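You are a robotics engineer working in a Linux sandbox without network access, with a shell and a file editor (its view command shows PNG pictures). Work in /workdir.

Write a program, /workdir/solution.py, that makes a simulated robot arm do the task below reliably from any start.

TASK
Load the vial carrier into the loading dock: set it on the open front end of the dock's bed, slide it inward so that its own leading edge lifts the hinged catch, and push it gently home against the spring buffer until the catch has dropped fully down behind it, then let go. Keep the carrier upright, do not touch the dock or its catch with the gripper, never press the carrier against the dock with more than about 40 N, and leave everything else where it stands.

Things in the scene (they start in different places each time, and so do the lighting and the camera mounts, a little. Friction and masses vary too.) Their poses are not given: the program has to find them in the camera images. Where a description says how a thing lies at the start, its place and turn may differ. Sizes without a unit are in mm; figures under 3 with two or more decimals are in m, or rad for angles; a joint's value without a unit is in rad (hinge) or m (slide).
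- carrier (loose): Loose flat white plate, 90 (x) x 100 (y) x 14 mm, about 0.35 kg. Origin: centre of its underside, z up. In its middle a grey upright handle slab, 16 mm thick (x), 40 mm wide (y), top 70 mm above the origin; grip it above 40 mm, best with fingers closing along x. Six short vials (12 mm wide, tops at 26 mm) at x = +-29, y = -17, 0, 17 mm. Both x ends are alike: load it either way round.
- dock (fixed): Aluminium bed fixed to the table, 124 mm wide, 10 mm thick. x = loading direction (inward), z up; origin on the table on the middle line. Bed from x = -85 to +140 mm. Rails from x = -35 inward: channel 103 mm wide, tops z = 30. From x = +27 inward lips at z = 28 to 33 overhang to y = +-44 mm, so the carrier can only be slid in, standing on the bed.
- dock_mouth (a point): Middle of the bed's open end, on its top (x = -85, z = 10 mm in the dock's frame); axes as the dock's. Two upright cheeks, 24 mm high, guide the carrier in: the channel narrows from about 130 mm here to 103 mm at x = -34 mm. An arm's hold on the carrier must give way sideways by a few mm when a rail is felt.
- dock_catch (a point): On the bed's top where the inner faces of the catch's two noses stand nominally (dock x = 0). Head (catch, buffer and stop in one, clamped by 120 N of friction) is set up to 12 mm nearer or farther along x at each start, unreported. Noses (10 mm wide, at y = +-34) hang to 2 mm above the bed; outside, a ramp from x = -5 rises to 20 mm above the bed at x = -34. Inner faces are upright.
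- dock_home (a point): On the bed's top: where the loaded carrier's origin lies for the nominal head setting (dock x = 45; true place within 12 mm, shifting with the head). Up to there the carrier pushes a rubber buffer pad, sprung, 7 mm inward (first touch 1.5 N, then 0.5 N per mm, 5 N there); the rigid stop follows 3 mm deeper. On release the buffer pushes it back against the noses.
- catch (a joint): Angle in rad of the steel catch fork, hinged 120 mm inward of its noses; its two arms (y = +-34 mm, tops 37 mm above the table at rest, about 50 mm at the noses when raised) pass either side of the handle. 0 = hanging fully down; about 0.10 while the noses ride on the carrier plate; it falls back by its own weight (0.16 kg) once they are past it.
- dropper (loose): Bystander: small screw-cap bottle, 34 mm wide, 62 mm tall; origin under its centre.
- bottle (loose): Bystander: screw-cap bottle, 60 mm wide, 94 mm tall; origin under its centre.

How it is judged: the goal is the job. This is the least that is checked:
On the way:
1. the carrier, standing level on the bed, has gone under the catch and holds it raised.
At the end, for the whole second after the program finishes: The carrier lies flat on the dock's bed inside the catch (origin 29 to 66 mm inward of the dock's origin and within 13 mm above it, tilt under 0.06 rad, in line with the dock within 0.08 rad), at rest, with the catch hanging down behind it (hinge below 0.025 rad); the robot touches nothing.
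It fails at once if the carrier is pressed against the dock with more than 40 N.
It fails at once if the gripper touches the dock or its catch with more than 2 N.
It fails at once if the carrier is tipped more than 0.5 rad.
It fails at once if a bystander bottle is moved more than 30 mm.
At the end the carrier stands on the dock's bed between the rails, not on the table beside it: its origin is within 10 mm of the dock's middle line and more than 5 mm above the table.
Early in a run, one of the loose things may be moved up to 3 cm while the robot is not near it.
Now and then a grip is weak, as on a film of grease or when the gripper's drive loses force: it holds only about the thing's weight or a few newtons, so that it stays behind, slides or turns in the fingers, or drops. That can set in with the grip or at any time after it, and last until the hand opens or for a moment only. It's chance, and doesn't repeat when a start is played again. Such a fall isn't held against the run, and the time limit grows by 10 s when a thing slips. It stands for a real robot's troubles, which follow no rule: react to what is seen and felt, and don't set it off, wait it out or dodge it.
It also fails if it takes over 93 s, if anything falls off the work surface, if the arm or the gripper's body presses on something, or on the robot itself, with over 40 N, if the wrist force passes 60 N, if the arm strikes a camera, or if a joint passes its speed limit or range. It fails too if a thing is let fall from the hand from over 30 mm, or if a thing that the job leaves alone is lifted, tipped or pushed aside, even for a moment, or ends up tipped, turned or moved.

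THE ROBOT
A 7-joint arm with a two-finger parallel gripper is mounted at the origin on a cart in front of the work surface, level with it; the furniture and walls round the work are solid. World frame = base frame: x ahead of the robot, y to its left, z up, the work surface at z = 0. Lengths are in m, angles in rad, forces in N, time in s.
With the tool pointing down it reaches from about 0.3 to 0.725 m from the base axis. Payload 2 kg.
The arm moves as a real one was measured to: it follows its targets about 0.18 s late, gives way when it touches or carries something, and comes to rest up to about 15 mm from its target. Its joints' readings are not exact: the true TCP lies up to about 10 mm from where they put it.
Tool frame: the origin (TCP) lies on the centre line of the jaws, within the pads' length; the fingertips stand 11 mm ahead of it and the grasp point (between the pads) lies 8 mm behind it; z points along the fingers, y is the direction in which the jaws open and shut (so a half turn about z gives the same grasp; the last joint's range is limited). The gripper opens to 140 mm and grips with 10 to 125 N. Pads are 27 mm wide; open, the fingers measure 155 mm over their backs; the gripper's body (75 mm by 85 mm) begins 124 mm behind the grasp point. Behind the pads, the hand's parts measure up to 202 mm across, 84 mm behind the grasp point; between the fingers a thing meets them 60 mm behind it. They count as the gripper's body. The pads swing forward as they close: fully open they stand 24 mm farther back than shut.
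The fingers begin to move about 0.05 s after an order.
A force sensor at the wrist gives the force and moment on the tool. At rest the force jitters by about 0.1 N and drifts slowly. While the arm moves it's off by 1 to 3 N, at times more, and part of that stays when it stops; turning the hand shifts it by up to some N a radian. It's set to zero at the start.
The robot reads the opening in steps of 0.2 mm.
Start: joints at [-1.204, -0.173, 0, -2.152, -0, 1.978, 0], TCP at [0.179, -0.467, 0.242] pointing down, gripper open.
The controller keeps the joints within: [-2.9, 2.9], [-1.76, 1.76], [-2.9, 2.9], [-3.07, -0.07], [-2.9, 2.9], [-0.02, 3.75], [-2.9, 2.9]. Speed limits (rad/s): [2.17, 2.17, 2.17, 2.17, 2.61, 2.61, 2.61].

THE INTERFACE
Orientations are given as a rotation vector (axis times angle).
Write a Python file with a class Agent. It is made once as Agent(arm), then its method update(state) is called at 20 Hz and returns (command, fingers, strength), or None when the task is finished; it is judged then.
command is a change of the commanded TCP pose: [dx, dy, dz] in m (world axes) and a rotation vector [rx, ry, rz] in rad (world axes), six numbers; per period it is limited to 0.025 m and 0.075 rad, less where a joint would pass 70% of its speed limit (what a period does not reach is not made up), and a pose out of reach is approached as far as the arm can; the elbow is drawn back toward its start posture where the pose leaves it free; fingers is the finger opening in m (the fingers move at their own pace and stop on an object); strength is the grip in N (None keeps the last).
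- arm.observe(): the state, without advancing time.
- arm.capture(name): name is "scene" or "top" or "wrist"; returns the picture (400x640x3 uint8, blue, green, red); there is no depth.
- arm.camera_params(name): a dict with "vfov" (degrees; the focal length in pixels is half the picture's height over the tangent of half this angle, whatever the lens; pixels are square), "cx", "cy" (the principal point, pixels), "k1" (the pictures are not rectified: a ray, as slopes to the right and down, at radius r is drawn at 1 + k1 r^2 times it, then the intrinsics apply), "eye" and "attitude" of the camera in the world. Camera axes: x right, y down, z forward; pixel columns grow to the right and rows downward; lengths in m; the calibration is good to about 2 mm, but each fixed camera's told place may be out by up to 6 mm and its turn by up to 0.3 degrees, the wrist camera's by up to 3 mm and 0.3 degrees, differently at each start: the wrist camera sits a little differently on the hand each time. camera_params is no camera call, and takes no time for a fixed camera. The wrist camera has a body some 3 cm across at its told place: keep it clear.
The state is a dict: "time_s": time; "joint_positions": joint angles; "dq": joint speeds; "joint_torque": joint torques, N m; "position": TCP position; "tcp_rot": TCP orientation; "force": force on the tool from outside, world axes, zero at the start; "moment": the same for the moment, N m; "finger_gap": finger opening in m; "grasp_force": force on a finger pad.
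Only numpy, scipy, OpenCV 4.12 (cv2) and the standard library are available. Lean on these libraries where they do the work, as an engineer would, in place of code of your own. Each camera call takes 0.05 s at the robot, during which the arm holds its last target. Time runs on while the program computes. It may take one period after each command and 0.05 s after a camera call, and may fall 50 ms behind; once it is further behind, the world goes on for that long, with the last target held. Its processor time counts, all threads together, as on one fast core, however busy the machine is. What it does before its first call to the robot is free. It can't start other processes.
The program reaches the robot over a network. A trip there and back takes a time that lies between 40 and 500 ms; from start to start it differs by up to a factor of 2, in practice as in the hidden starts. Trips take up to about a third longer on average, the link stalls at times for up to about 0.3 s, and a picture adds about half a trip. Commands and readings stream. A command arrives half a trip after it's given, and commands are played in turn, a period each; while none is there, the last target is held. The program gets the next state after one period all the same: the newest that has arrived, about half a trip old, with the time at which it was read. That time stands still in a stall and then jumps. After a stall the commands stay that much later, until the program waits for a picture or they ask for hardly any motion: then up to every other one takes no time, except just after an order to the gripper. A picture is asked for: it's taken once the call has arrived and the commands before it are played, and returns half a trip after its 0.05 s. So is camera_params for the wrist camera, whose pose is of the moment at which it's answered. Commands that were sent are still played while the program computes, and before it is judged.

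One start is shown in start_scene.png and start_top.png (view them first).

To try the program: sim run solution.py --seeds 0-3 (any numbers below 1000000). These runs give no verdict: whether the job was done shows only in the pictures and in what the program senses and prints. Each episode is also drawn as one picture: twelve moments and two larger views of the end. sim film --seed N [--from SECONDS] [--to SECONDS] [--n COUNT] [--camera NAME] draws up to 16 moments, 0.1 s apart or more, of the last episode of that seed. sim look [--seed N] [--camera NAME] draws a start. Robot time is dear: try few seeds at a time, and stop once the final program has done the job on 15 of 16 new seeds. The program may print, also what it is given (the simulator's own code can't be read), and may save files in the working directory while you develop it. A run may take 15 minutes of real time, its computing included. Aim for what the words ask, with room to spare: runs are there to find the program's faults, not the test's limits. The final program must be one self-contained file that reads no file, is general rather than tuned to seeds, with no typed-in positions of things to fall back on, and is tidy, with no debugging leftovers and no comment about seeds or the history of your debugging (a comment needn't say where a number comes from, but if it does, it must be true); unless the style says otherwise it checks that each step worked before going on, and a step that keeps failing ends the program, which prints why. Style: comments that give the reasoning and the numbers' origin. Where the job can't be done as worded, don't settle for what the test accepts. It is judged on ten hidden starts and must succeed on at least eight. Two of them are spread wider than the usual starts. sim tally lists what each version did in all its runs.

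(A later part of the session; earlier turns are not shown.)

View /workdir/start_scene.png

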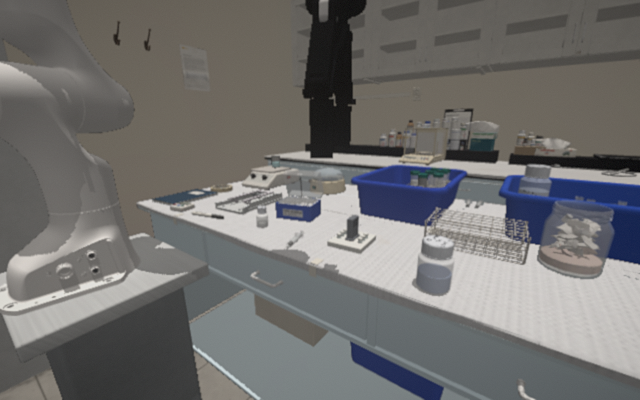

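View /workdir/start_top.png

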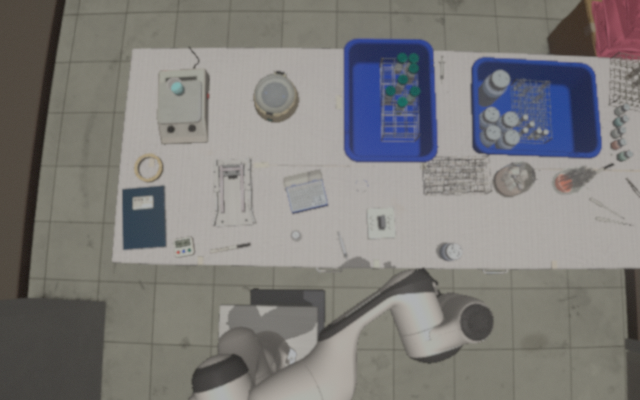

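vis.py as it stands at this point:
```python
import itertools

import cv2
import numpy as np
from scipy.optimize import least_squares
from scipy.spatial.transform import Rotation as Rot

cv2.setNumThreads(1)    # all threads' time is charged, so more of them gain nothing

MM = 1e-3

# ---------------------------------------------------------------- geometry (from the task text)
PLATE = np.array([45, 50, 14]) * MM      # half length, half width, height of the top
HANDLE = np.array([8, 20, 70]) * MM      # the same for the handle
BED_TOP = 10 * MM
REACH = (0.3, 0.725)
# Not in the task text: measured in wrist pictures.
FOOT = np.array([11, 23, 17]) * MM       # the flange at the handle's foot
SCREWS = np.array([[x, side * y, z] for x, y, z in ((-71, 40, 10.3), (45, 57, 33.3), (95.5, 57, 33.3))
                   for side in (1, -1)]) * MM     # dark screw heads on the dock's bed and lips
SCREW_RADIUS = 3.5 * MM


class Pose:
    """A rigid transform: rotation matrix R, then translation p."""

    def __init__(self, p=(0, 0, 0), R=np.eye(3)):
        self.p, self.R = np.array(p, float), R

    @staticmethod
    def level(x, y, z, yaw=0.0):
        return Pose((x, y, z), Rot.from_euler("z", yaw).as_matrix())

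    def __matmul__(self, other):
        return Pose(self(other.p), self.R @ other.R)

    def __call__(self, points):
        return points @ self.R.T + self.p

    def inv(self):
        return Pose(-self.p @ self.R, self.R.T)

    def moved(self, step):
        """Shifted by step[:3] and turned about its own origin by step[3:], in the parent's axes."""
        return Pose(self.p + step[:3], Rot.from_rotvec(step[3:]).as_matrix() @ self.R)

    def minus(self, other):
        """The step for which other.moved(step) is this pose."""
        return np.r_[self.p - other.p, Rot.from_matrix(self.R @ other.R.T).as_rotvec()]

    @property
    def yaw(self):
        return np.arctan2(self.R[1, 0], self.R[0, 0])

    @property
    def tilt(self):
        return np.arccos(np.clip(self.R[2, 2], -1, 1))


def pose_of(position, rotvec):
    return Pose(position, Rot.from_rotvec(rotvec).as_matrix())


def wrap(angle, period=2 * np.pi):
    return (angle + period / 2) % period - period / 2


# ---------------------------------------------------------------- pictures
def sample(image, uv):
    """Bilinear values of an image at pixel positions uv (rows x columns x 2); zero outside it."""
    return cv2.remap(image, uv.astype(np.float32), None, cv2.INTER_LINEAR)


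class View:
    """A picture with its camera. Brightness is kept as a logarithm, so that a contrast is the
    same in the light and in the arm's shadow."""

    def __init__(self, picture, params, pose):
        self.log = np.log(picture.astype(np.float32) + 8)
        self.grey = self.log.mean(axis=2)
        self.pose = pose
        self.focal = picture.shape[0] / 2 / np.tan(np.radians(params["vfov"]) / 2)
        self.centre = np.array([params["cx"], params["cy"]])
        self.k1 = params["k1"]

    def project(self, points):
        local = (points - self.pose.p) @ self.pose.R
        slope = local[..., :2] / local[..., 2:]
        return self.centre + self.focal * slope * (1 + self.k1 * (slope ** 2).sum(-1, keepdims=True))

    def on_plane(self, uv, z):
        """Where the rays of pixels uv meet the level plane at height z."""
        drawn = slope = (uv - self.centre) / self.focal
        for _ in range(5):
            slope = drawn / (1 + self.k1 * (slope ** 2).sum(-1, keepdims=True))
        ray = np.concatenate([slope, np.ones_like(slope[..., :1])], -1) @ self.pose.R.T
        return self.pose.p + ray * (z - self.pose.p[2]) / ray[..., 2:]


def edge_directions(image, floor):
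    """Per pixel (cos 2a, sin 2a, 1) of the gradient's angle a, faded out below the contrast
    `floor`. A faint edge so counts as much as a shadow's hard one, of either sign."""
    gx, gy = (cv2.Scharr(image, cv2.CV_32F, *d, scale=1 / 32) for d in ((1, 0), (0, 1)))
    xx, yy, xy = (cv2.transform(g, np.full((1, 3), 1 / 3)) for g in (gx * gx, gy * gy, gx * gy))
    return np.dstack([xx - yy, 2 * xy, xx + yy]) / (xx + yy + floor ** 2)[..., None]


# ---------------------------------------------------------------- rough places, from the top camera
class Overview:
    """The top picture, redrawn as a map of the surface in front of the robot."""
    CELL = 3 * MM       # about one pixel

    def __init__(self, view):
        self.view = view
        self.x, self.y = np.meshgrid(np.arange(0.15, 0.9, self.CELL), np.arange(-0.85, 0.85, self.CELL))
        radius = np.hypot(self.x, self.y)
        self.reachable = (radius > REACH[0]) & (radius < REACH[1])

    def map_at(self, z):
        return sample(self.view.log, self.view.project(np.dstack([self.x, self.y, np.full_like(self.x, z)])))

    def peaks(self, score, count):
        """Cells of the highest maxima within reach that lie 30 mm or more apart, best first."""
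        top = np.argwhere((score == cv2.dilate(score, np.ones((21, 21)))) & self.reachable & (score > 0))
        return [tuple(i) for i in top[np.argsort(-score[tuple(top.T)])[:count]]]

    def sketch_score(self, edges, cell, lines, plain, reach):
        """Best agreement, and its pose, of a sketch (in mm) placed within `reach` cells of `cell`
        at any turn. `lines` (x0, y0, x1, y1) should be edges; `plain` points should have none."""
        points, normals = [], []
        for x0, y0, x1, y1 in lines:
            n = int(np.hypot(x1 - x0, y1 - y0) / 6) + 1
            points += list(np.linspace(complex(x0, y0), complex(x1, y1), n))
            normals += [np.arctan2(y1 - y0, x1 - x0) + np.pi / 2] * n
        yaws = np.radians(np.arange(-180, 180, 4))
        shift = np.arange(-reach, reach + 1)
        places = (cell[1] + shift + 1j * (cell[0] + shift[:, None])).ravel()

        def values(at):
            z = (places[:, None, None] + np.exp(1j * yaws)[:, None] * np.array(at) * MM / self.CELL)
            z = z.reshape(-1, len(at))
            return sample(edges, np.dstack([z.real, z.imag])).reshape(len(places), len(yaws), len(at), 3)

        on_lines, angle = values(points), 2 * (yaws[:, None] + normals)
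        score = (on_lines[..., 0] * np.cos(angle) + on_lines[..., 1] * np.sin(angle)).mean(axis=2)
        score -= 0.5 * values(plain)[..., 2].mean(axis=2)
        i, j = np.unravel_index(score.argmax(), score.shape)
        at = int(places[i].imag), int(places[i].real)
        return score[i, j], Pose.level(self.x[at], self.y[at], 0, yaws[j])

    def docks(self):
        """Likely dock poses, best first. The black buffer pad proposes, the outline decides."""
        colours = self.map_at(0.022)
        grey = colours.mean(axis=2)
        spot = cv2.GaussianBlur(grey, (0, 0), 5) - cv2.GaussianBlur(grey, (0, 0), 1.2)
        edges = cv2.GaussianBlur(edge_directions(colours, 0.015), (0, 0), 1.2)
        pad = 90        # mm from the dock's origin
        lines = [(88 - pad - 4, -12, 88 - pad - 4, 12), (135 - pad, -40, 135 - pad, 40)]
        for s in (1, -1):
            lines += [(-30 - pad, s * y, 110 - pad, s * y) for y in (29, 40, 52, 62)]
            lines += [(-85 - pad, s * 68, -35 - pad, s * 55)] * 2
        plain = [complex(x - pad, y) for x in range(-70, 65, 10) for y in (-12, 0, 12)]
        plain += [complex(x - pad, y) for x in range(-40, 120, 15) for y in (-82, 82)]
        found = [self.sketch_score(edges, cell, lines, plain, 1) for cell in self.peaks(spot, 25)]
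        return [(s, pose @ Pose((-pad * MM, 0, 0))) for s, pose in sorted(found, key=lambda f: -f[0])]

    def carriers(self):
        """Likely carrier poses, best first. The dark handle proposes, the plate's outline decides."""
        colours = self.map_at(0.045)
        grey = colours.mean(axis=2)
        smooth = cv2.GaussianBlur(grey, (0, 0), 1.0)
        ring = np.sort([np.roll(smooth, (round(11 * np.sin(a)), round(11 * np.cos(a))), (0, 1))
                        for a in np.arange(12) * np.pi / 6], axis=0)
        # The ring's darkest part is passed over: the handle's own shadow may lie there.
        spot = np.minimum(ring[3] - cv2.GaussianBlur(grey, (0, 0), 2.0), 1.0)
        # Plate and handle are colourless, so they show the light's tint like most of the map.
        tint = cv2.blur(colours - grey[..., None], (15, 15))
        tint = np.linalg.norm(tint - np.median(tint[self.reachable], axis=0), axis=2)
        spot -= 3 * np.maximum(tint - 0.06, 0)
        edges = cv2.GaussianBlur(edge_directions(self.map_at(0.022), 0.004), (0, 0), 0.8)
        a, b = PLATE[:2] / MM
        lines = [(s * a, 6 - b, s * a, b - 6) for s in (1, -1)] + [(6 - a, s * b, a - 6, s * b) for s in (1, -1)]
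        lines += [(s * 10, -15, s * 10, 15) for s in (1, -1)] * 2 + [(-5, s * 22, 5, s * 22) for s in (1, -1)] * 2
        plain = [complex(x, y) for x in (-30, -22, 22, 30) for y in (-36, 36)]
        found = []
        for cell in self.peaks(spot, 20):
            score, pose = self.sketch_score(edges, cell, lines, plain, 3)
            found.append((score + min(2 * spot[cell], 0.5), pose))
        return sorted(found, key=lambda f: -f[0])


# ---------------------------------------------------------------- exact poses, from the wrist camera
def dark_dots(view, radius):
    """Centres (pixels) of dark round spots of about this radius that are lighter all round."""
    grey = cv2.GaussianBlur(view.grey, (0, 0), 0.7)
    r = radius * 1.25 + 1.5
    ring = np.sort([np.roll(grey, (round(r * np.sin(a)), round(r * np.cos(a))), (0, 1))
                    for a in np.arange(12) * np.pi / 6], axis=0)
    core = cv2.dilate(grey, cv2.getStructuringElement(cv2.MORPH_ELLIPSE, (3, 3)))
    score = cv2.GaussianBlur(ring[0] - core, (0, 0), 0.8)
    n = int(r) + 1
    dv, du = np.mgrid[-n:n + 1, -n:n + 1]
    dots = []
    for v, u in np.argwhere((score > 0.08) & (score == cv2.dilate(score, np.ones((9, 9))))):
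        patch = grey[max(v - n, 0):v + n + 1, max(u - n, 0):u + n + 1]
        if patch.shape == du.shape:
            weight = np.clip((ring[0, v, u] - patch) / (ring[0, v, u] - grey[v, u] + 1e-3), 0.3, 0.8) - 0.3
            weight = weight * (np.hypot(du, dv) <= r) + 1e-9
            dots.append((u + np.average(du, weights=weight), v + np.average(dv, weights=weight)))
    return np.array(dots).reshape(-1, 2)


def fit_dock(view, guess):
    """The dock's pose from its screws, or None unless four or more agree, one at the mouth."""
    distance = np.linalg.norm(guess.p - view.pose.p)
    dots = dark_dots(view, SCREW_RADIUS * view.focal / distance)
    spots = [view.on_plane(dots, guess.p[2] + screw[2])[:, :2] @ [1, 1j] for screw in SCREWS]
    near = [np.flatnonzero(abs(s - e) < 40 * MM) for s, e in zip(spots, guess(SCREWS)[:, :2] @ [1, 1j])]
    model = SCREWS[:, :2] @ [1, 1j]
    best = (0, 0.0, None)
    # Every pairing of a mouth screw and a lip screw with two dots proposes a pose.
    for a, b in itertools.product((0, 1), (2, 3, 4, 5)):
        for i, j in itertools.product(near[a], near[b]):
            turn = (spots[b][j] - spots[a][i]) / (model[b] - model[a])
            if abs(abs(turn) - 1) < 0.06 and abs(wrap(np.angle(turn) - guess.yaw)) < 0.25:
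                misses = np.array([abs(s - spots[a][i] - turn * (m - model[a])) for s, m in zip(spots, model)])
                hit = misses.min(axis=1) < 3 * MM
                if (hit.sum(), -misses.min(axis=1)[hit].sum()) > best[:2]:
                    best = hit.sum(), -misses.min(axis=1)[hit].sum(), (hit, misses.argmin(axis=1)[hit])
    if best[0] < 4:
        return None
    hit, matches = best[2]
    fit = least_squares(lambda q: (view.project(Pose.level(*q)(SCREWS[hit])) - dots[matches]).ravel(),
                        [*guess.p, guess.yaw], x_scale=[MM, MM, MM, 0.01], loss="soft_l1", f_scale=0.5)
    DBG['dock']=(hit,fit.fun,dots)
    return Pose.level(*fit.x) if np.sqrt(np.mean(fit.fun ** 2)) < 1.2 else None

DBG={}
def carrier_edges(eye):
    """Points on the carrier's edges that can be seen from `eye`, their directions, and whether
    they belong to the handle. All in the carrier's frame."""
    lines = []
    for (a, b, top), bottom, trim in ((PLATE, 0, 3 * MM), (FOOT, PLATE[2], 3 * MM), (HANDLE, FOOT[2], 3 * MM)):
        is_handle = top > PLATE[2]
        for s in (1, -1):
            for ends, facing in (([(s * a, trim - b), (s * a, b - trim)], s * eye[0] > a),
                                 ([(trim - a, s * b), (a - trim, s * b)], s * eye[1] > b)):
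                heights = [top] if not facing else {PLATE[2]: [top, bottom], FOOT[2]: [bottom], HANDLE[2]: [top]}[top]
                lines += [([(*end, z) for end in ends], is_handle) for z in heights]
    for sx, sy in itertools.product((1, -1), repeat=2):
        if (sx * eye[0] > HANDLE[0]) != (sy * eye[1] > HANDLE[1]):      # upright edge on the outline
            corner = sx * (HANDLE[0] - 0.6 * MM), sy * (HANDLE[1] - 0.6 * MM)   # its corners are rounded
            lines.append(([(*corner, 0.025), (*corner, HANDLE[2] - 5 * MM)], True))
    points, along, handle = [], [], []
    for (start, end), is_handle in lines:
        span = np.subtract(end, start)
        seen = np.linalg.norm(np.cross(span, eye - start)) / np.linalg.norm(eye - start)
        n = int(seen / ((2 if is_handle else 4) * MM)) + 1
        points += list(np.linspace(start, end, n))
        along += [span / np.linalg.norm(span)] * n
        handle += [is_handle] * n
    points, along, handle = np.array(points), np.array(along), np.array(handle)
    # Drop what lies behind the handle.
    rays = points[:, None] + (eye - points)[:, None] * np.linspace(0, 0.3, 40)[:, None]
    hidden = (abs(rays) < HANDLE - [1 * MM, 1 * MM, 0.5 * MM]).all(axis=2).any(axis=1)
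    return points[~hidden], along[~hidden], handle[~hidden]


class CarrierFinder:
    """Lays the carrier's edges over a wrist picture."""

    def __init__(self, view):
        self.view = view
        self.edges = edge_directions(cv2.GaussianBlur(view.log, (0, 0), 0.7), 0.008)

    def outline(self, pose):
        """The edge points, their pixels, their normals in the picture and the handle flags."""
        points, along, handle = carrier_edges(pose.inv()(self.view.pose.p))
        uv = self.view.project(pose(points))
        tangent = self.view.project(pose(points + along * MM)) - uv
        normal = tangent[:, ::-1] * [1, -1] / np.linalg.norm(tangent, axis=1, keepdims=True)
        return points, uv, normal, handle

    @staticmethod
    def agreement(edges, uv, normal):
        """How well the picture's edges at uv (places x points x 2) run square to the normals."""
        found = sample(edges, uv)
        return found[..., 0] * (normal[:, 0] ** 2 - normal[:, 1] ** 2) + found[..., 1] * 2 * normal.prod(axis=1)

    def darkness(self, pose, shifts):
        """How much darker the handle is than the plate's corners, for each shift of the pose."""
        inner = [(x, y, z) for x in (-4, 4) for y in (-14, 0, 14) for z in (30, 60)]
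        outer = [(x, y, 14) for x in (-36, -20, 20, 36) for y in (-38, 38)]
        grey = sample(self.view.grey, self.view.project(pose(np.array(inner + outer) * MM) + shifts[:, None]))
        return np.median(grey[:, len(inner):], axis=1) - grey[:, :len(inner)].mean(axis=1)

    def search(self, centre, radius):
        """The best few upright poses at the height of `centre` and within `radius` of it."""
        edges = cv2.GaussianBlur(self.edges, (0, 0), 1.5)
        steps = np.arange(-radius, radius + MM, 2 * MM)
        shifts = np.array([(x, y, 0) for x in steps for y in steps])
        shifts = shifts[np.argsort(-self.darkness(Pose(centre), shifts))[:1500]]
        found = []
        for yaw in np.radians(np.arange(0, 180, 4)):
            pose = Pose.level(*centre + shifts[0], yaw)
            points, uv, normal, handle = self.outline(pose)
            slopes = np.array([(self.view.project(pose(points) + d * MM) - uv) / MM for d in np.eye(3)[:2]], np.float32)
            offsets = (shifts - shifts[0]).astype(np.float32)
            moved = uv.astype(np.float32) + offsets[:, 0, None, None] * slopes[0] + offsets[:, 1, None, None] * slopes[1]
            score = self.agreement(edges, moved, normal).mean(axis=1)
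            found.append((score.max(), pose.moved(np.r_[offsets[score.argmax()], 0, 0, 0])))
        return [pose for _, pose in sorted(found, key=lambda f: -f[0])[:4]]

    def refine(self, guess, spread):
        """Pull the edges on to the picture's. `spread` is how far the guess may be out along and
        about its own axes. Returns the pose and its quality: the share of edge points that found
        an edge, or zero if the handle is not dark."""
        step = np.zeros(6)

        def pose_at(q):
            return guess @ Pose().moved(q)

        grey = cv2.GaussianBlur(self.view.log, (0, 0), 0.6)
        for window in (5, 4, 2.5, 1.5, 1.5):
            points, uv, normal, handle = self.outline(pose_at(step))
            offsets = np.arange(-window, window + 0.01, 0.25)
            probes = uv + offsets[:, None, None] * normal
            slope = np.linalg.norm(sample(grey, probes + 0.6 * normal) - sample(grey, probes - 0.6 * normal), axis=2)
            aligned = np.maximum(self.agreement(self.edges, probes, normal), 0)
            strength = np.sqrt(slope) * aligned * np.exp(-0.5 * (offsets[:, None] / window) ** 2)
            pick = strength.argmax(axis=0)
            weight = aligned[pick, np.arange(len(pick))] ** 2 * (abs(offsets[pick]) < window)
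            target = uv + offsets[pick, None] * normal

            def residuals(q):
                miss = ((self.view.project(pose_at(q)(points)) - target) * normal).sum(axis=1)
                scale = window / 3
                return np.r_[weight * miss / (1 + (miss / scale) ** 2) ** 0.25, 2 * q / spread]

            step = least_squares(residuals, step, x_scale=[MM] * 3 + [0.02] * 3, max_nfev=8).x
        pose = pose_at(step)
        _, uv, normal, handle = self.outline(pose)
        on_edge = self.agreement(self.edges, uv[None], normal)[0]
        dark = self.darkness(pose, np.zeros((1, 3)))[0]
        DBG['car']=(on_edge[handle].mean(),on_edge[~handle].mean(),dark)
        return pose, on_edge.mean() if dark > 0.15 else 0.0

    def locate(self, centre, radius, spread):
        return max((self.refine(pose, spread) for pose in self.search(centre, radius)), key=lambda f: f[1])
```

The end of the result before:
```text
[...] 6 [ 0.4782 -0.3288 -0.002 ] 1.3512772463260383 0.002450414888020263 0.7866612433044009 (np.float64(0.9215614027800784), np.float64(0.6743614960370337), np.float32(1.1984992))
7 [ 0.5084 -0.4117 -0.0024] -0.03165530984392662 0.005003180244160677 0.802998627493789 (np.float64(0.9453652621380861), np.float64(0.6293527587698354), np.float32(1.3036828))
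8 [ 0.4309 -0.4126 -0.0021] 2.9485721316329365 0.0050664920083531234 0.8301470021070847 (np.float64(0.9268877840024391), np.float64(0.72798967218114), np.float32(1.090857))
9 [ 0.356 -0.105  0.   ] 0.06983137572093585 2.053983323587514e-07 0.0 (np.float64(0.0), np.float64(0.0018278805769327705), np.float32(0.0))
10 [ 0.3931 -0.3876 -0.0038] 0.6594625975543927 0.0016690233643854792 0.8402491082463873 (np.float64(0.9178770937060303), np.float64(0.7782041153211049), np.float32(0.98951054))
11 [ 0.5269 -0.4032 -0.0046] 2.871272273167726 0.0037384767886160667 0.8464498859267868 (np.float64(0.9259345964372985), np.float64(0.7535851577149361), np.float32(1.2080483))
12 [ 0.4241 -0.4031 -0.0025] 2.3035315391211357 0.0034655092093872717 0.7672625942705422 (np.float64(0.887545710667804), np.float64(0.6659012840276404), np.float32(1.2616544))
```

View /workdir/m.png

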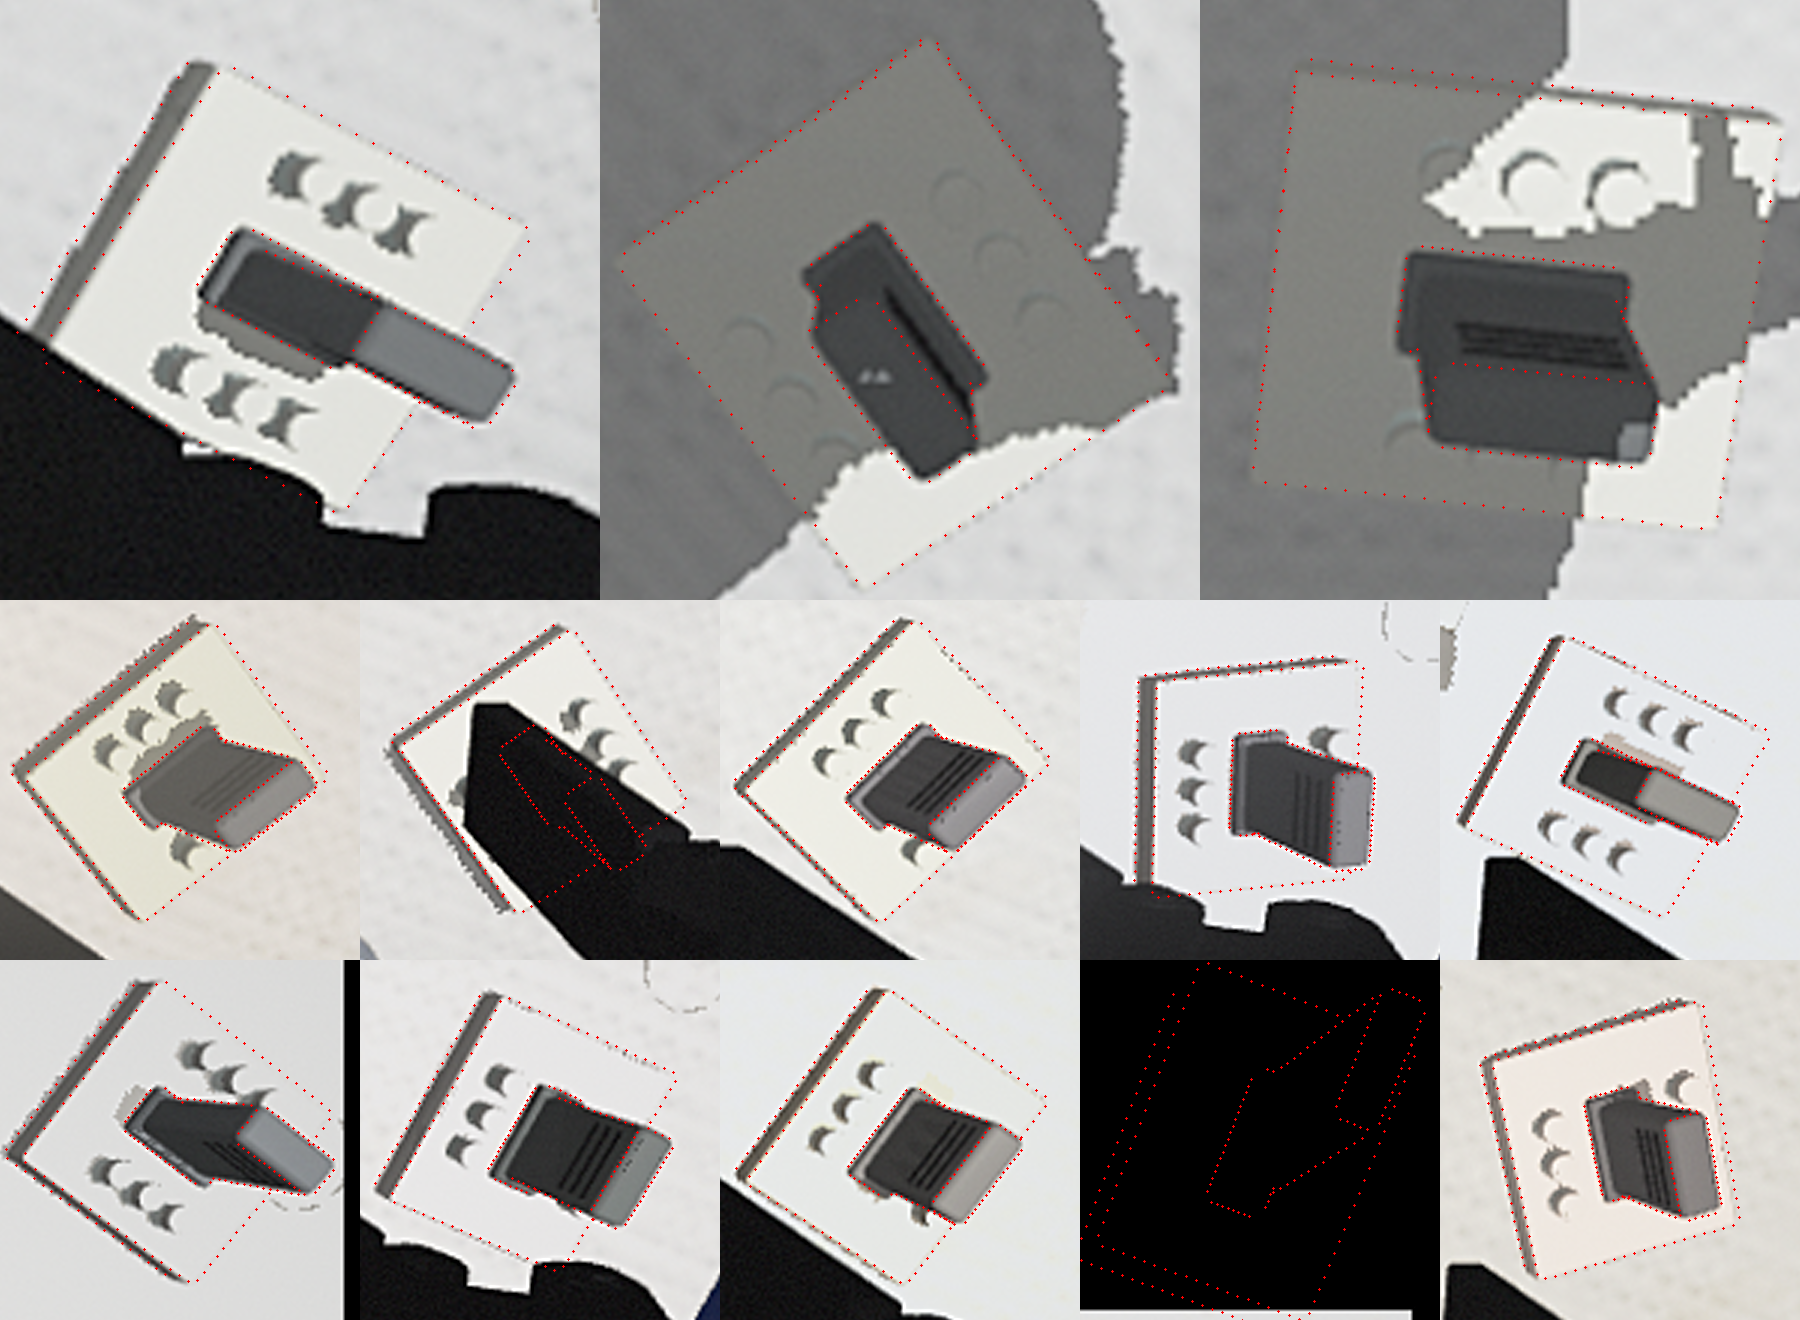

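```bash
cd /workdir; python3 - <<'E'
s=open('vis.py').read()
s=s.replace("""        grey = cv2.GaussianBlur(self.view.log, (0, 0), 0.6)
        for window""","""        for window""").replace("sample(grey, probes + 0.6 * normal) - sample(grey, probes - 0.6 * normal)","sample(self.linear, probes + 0.6 * normal)\n                                   - sample(self.linear, probes - 0.6 * normal)")
s=s.replace("""0.7), 0.008)
""","""0.7), 0.008)
        # Edges are pinned down in plain brightness: the logarithm would pull them to their dark side.
        self.linear = cv2.GaussianBlur(np.exp(view.log), (0, 0), 0.6)
""")
s=s.replace("""    # Every pairing of a mouth screw and a lip screw with two dots proposes a pose.
    for a, b in itertools.product((0, 1), (2, 3, 4, 5)):""","""    # Every pairing of two screws with two dots proposes a pose.
    for a, b in itertools.combinations(range(len(SCREWS)), 2):""").replace("agree, one at the mouth.","agree.")
s=s.replace("""    best = (0, 0.0, None)
""","""    best = (0, 0.0, None)
""")
open('vis.py','w').write(s)
E
cat > ctl.py <<'E'


# ---------------------------------------------------------------- the job
PERIOD = 0.05
GRIP = Pose((0, 0, 54 * MM), np.array([[0., 1, 0], [1, 0, 0], [0, 0, -1]]))
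HALF_TURN = Pose.level(0, 0, 0, np.pi)
WIDE, AJAR = 0.14, 0.056
STRENGTH = 80
LOOK_HEIGHT = 0.19
CARRY_HEIGHT = 0.165
SET_DOWN_X = -0.106
ON_TABLE = np.array([10 * MM, 10 * MM, 5 * MM, 0.015, 0.015, 0.1])
IN_HAND = np.array([3 * MM, 8 * MM, 10 * MM, 0.1, 0.01, 0.01])
ALL = np.ones(6)


class Retry(Exception):
    """This try has failed, but another may work."""


class Stop(Exception):
    """There is no sense in going on."""


class Agent:
    def __init__(self, arm):
        self.arm = arm
        self.state = arm.observe()
        self.goal = self.sent = self.tcp
        self.bias = np.zeros(6)
        self.fingers = WIDE
        self.held = None
        self.steps = self.job()

    def update(self, state):
        self.state = state
        try:
            next(self.steps)
        except StopIteration:
            return None
        except Stop as reason:
            print(f"Stopped: {reason}")
            return None
        step = self.goal.moved(self.bias).minus(self.sent)
        step /= max(1, np.linalg.norm(step[:3]) / 0.024, np.linalg.norm(step[3:]) / 0.07)
        self.sent = self.sent.moved(step)
        return step, self.fingers, STRENGTH

    # ---- sensing
    @property
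    def tcp(self):
        return pose_of(self.state["position"], self.state["tcp_rot"])

    def note(self, *a):
        print("%.1f" % self.state["time_s"], *a)

    def wrist_view(self):
        picture = self.arm.capture("wrist")
        self.state = self.arm.observe()
        return View(picture, self.lens, self.tcp @ self.mount)

    def overview(self):
        params = self.arm.camera_params("top")
        return Overview(View(self.arm.capture("top"), params, pose_of(params["eye"], params["attitude"])))

    def mean_force(self, ticks=5):
        total = np.zeros(3)
        for _ in range(ticks):
            yield from self.tick()
            total += self.state["force"]
        return total / ticks

    # ---- moving
    def tick(self):
        yield
        if self.held is not None and self.state["finger_gap"] < 10 * MM:
            raise Retry("the carrier slipped out of the fingers")

    def trim(self, axes=ALL, frame=np.eye(3)):
        error = self.goal.minus(self.tcp).reshape(2, 3) @ frame
        self.bias += self.gain * PERIOD * ((error * np.reshape(axes, (2, 3))) @ frame.T).ravel()
        self.bias = np.clip(self.bias, -np.repeat([0.025, 0.08], 3), np.repeat([0.025, 0.08], 3))

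    def move(self, goal, speed=0.4, trim=None):
        start, span = self.goal, goal.minus(self.goal)
        distance = np.linalg.norm(span[:3])
        seconds = max(1.5 * distance / speed, 1.5 * np.linalg.norm(span[3:]) / 0.9, np.sqrt(6 * distance / 1.2))
        n = int(seconds / PERIOD) + 1
        for t in np.arange(1, n + 1) / n:
            self.goal = start.moved(span * t * t * (3 - 2 * t))
            if trim is not None:
                self.trim(trim)
            yield from self.tick()

    def rest(self):
        for i in range(40):
            yield from self.tick()
            if i * PERIOD > self.lag and abs(self.state["dq"]).max() < 0.025:
                return

    def settle(self, tolerance=1.2 * MM, angle=0.008, axes=ALL):
        yield from self.rest()
        for _ in range(50):
            error = self.goal.minus(self.tcp) * axes
            if np.linalg.norm(error[:3]) < tolerance and np.linalg.norm(error[3:]) < angle:
                break
            self.trim(axes)
            yield from self.tick()
        self.note("settled", (error * 1e3).round(1), (self.bias * 1e3).round(1))

    def set_fingers(self, opening):
        self.fingers, gaps = opening, []
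        for i in range(60):
            yield from self.tick()
            gaps.append(self.state["finger_gap"])
            if i * PERIOD > self.lag + 0.1 and np.ptp(gaps[-5:]) < 0.5 * MM and (
                    abs(gaps[-1] - opening) < 3 * MM or self.state["grasp_force"] > 1):
                return

    def at_height(self, z):
        return Pose((*self.goal.p[:2], z), self.goal.R)

    def look_at(self, point, hand):
        above = Pose((*point[:2] - (hand.R @ self.mount.p)[:2], LOOK_HEIGHT), hand.R)
        if self.goal.p[2] < LOOK_HEIGHT - 5 * MM:
            yield from self.move(self.at_height(LOOK_HEIGHT))
        self.fingers = WIDE
        yield from self.move(above)
        yield from self.rest()
        return self.wrist_view()

    def handy(self, carrier):
        """The carrier's pose or its twin, half a turn round: the one the wrist reaches better."""
        bearing = np.arctan2(carrier.p[1], carrier.p[0])
        return min((carrier, carrier @ HALF_TURN),
                   key=lambda c: abs(wrap((c @ GRIP).yaw - bearing + 0.5)))

    # ---- steps
    def job(self):
        before = self.arm.observe()["time_s"]
        self.lens = self.arm.camera_params("wrist")
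        self.state = self.arm.observe()
        self.lag = min(self.state["time_s"] - before, 0.7) + 0.2
        self.gain = 0.55 / (self.lag + 0.05)
        self.note("lag", self.lag)
        self.mount = self.tcp.inv() @ pose_of(self.lens["eye"], self.lens["attitude"])
        overview = self.overview()
        yield from self.find_dock(overview)
        carrier = yield from self.find_carrier(overview)
        yield from self.pick_up(carrier)
        yield from self.bring_to_mouth()
        yield from self.set_down()
        yield from self.slide_home()
        yield from self.check_latch()
        yield from self.let_go()

    def in_dock(self, x, z):
        """Pose of the carrier on the dock's middle line."""
        return self.dock @ Pose((x, 0, z)) @ self.way_round

    def find_dock(self, overview):
        for _, guess in overview.docks()[:2]:
            hand = self.handy(guess) @ GRIP
            view = yield from self.look_at(guess(SCREWS.mean(axis=0)), hand)
            self.dock = fit_dock(view, guess)
            if self.dock is not None:
                self.way_round = guess.inv() @ self.handy(guess)
                self.note("dock", self.dock.p, self.dock.yaw, DBG['dock'][0], guess.p)
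                return
        raise Stop("the dock was not found")

    def find_carrier(self, overview):
        for _, guess in overview.carriers()[:4]:
            view = yield from self.look_at(guess.p, self.handy(guess) @ GRIP)
            carrier, quality = CarrierFinder(view).locate(guess.p, 0.045, ON_TABLE)
            self.note("carrier", carrier.p, carrier.yaw, carrier.tilt, quality, DBG['car'])
            if quality > 0.55:
                return carrier
        raise Stop("the carrier was not found")

    def pick_up(self, carrier):
        carrier = self.handy(Pose.level(*carrier.p, carrier.yaw))
        self.fingers = AJAR
        hover = Pose((0, 0, 0.045)) @ carrier @ GRIP
        yield from self.move(Pose((*hover.p[:2], LOOK_HEIGHT), hover.R))
        yield from self.move(hover)
        yield from self.rest()
        seen, quality = CarrierFinder(self.wrist_view()).refine(carrier, ON_TABLE)
        self.note("carrier2", seen.p, seen.yaw, seen.tilt, quality, DBG['car'])
        if quality < 0.5:
            raise Stop("moved")
        carrier = Pose.level(*seen.p, seen.yaw)
        yield from self.move(Pose((0, 0, 0.035)) @ carrier @ GRIP)
        yield from self.settle(3 * MM, 0.015)
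        yield from self.move(carrier @ GRIP, 0.08, trim=[1, 1, 0, 1, 1, 1])
        yield from self.settle()
        expected = self.tcp.inv() @ carrier
        yield from self.set_fingers(0)
        self.note("gap", self.state["finger_gap"], self.state["grasp_force"], expected.minus(GRIP.inv()))
        self.held = GRIP.inv()
        self.look_in_hand()
        yield from self.move(self.at_height(self.goal.p[2] + 0.025), 0.1)
        yield from self.rest()
        self.look_in_hand()

    def look_in_hand(self):
        view = self.wrist_view()
        seen, quality = CarrierFinder(view).refine(self.tcp @ self.held, IN_HAND)
        self.held = self.tcp.inv() @ seen
        self.note("in hand", ((GRIP @ self.held).minus(Pose()) * 1e3).round(1), quality, DBG['car'])
        return view

    def hand_for(self, carrier):
        return carrier @ self.held.inv()

    def bring_to_mouth(self):
        yield from self.move(self.at_height(CARRY_HEIGHT + GRIP.p[2]))
        yield from self.move(self.hand_for(self.in_dock(SET_DOWN_X, CARRY_HEIGHT)))
        yield from self.move(self.hand_for(self.in_dock(SET_DOWN_X, 0.05)), 0.25)
        yield from self.rest()
        view = self.look_in_hand()
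        dock = fit_dock(view, self.dock)
        self.note("dock2", dock and (dock.minus(self.dock) * 1e3).round(1), DBG['dock'][0])
        self.dock = dock or self.dock

    def set_down(self):
        yield from self.move(self.hand_for(self.in_dock(SET_DOWN_X, 0.042)))
        yield from self.settle(2.5 * MM, 0.015)
        yield from self.move(self.hand_for(self.in_dock(SET_DOWN_X, BED_TOP + 7 * MM)), 0.06, trim=[1, 1, 0, 1, 1, 1])
        yield from self.settle()
        self.zero = yield from self.mean_force()
        for _ in range(60):
            self.goal = Pose((0, 0, -0.008 * PERIOD)) @ self.goal
            self.trim([1, 1, 0, 1, 1, 1])
            yield from self.tick()
            if self.force()[2] > 3.5:
                break
        yield from self.rest()
        self.note("down", self.place(), self.force())

    def force(self):
        return (self.state["force"] - self.zero) @ self.dock.R

    def place(self):
        return ((self.dock.inv() @ self.tcp @ self.held @ self.way_round).minus(Pose()) * 1e3).round(1)

    def slide_home(self):
        for i in range(400):
            x = self.place()[0] * MM
            force = self.force()
            if -force[0] > 16:
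                break
            speed = 0.035 if x < 0.01 else 0.01
            self.goal = Pose(self.dock.R[:, 0] * speed * PERIOD) @ self.goal
            self.trim([0, x < -0.07, 0, 1, 1, 1], self.dock.R)
            yield from self.tick()
        yield from self.rest()
        self.note("home", self.place(), self.force())
        self.wrist_view()

    def check_latch(self):
        for i in range(80):
            if self.force()[0] > 4:
                break
            self.goal = Pose(self.dock.R[:, 0] * -0.015 * PERIOD) @ self.goal
            yield from self.tick()
        yield from self.rest()
        self.note("tug", self.place(), self.force())
        for i in range(40):
            if self.force()[0] < 1.5:
                break
            self.goal = Pose(self.dock.R[:, 0] * 0.01 * PERIOD) @ self.goal
            yield from self.tick()

    def let_go(self):
        expected = self.tcp @ self.held
        self.held = None
        yield from self.set_fingers(AJAR)
        yield from self.move(self.at_height(self.goal.p[2] + 0.06), 0.15)
        yield from self.rest()
        view = self.wrist_view()
        seen, quality = CarrierFinder(view).refine(expected, ON_TABLE)
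        self.note("end", ((self.dock.inv() @ seen @ self.way_round).minus(Pose()) * 1e3).round(1), quality)
E
cat > dbg.py <<'E'


import pickle, traceback
np.set_printoptions(precision=4, suppress=True, linewidth=170)
_Base = Agent
class Agent(_Base):
    def __init__(s, arm):
        s.log=[]; s.pics=[]
        cap=arm.capture
        class A:
            observe=staticmethod(arm.observe); camera_params=staticmethod(arm.camera_params)
            @staticmethod
            def capture(n):
                im=cap(n); s.pics.append((n,im,arm.observe())); return im
        s.top=arm.camera_params('top')
        super().__init__(A)
    def update(s, st):
        try: c=super().update(st)
        except Exception: print(traceback.format_exc()); c=None
        P=lambda p: None if p is None else (p.p,p.R)
        s.log.append(dict(st,goal=P(s.goal),sent=P(s.sent),held=P(s.held),dock=P(getattr(s,'dock',None)),zero=getattr(s,'zero',None)))
        if c is None:
            tag='%d'%(s.top['eye'][0]*1e7%1e5); print('tag',tag)
            pickle.dump(dict(log=s.log,pics=s.pics,lens=s.lens,mount=P(s.mount),top=s.top),open('d/r_%s.pkl'%tag,'wb'))
        return c
E
cat vis.py ctl.py dbg.py > dev.py; sim run dev.py --seeds 0-1
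```

```text
seed 0: ran (54.93 s, 1.62 s of it while the program computed)
  peaks (forces smoothed over 0.04 s; joint_speed as a share of its limit): {'wrist_N': 19.37, 'joint_speed': 0.51}
  printed:
    0.1 lag 0.25
    5.0 dock [ 0.5476  0.0867 -0.0003] -0.2018271864154514 [ True  True  True  True  True  True] [0.548  0.0927 0.    ]
    9.0 carrier [ 0.4891 -0.4459 -0.0022] 1.4835807291841423 0.016026935146373617 0.8888945098271264 (np.float64(0.9271805137706479), np.float64(0.8513822949441318), np.float32(0.52631664))
    11.3 carrier2 [ 0.491  -0.443  -0.0018] -1.6512546914291395 0.002406967732342157 0.7749825080969736 (np.float64(0.8521274944625072), np.float64(0.7033975207487758), np.float32(0.566133))
    12.7 settled [  0.8   1.3  -1.1   9.3 -11.1   3.7] [  1.3   1.9  -4.4   9.7 -17.5  19.9]
    15.5 settled [-0.3  0.1  1.1  0.   1.7 -2.6] [  2.4   1.4   2.8  13.1 -23.7   9.3]
    16.0 gap 0.01326 79.8783742946398 [-0.0004 -0.0001 -0.0011 -0.0001 -0.0017  0.0026]
    16.2 in hand [-0.1 -0.8  0.9  4.7 -1.2  1. ] 0.0 (np.float64(0.6398578035443097), np.float64(0.6806860771650891), np.float32(-0.16972685))
    17.3 in hand [-0.1 -0.8  1.3  9.8 -1.6  2. ] 0.0 (np.float64(0.6535259780612301), np.float64(0.6097365071623592), np.float32(-0.17722893))
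    24.1 in hand [-0.3 -1.5  2.7 -8.7  0.8  2.1] 0.0 (np.float64(0.7194520658675772), np.float64(0.5420979625162644), np.float32(-0.25099564))
    24.1 dock2 [-0.2  2.5  4.2  0.   0.   5.8] [False False  True  True  True  True]
    27.8 settled [1.6 0.7 1.8 2.1 7.9 2.8] [ 11.2  -0.1   6.4 -17.3 -12.9 -13.9]
    31.5 settled [ 0.2  0.1  4.7  1.3 -2.6  1.4] [ -0.9  -2.7   9.1  -7.1 -26.9   3.7]
    35.0 down [-105.3    0.5    6.4    3.3   -6.8   -0.7] [-0.5969 -0.7056  4.9286]
    47.0 home [56.  -1.   8.9 -0.7 11.3 -0.7] [-17.1351   0.819   12.6523]
    51.6 tug [ 52.8   0.4   7.8  20.2 -47.3   3.9] [-0.4536  0.972   9.2939]
    53.4 end [ 52.9  -0.2   5.7  23.  -36.9  10. ] 0.0
    tag 83505
seed 1: ran (49.85 s, 1.33 s of it while the program computed)
  peaks (forces smoothed over 0.04 s; joint_speed as a share of its limit): {'wrist_N': 19.43, 'joint_speed': 0.32}
  printed:
    0.1 lag 0.2667
    5.4 dock [0.5997 0.1007 0.0004] 0.3092963072893328 [ True  True  True  True  True  True] [0.5844 0.1182 0.    ]
    9.9 carrier [ 0.4742 -0.399  -0.0058] 2.670390886308434 0.0018459287070725563 0.8422734493720724 (np.float64(0.8864559110616954), np.float64(0.7994136830240854), np.float32(0.5585604))
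    12.2 carrier2 [ 0.4745 -0.3975 -0.0039] 2.6708159707012555 0.0073343850703552795 0.7922831653362128 (np.float64(0.9012097190452525), np.float64(0.6931698146640234), np.float32(0.7579751))
    13.3 settled [ -0.4  -0.2  -2.5  -3.6  -5.  -12.2] [ -0.2  -0.5  -2.5  -3.7  -5.5 -12.6]
    14.7 settled [ 0.7 -0.6  0.7 -0.2 -0.1  1.9] [  0.3  -1.   -2.   -5.2  -7.9 -17.3]
    15.3 gap 0.013455 80.80719405044192 [ 0.0003 -0.0009 -0.0007  0.0002  0.0001 -0.0019]
    15.5 in hand [ 1.8 -0.9  1.1 11.1  3.1  0.4] 0.0 (np.float64(0.7060936651828669), np.float64(0.6402608959024314), np.float32(0.030899048))
    16.7 in hand [ 1.8 -0.9  1.1 12.2  4.6  0.2] 0.0 (np.float64(0.6791079873121063), np.float64(0.6697778165355249), np.float32(0.012080669))
    22.4 in hand [ 1.8 -0.9  2.  16.   7.6 -1.8] 0.0 (np.float64(0.7046663891611982), np.float64(0.6664637224410226), np.float32(-0.006989002))
    22.4 dock2 [-1.2  1.3  3.6  0.   0.  14.1] [False False  True  True  True  True]
    25.9 settled [-1.1  0.4  2.1  2.5  1.9  1.7] [  3.   -3.5  10.4  -8.5 -23.6  28.6]
    28.0 settled [ 0.5  0.7 -0.3  2.4  0.7 -2.1] [  3.6  -1.3   1.6  -1.6 -17.1  23.6]
    31.0 down [-104.2   -1.1    3.4   -3.8   -5.     2.1] [-0.9389  0.4747  4.1212]
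    41.8 home [43.9  1.9  6.1  0.7 12.2 -2.3] [-17.1847  -0.3602  12.8325]
    46.4 tug [ 42.    1.9   5.6 -12.  -60.2  -3.1] [-1.8021 -0.2233  8.8231]
    48.3 end [ 41.6   1.3   5.7 -10.5 -46.9  -0.4] 0.0
    tag 81267
seed 0 drawn, picture: /workdir/pics/film_5_0.png
seed 1 drawn, picture: /workdir/pics/film_5_1.png
2 run
```

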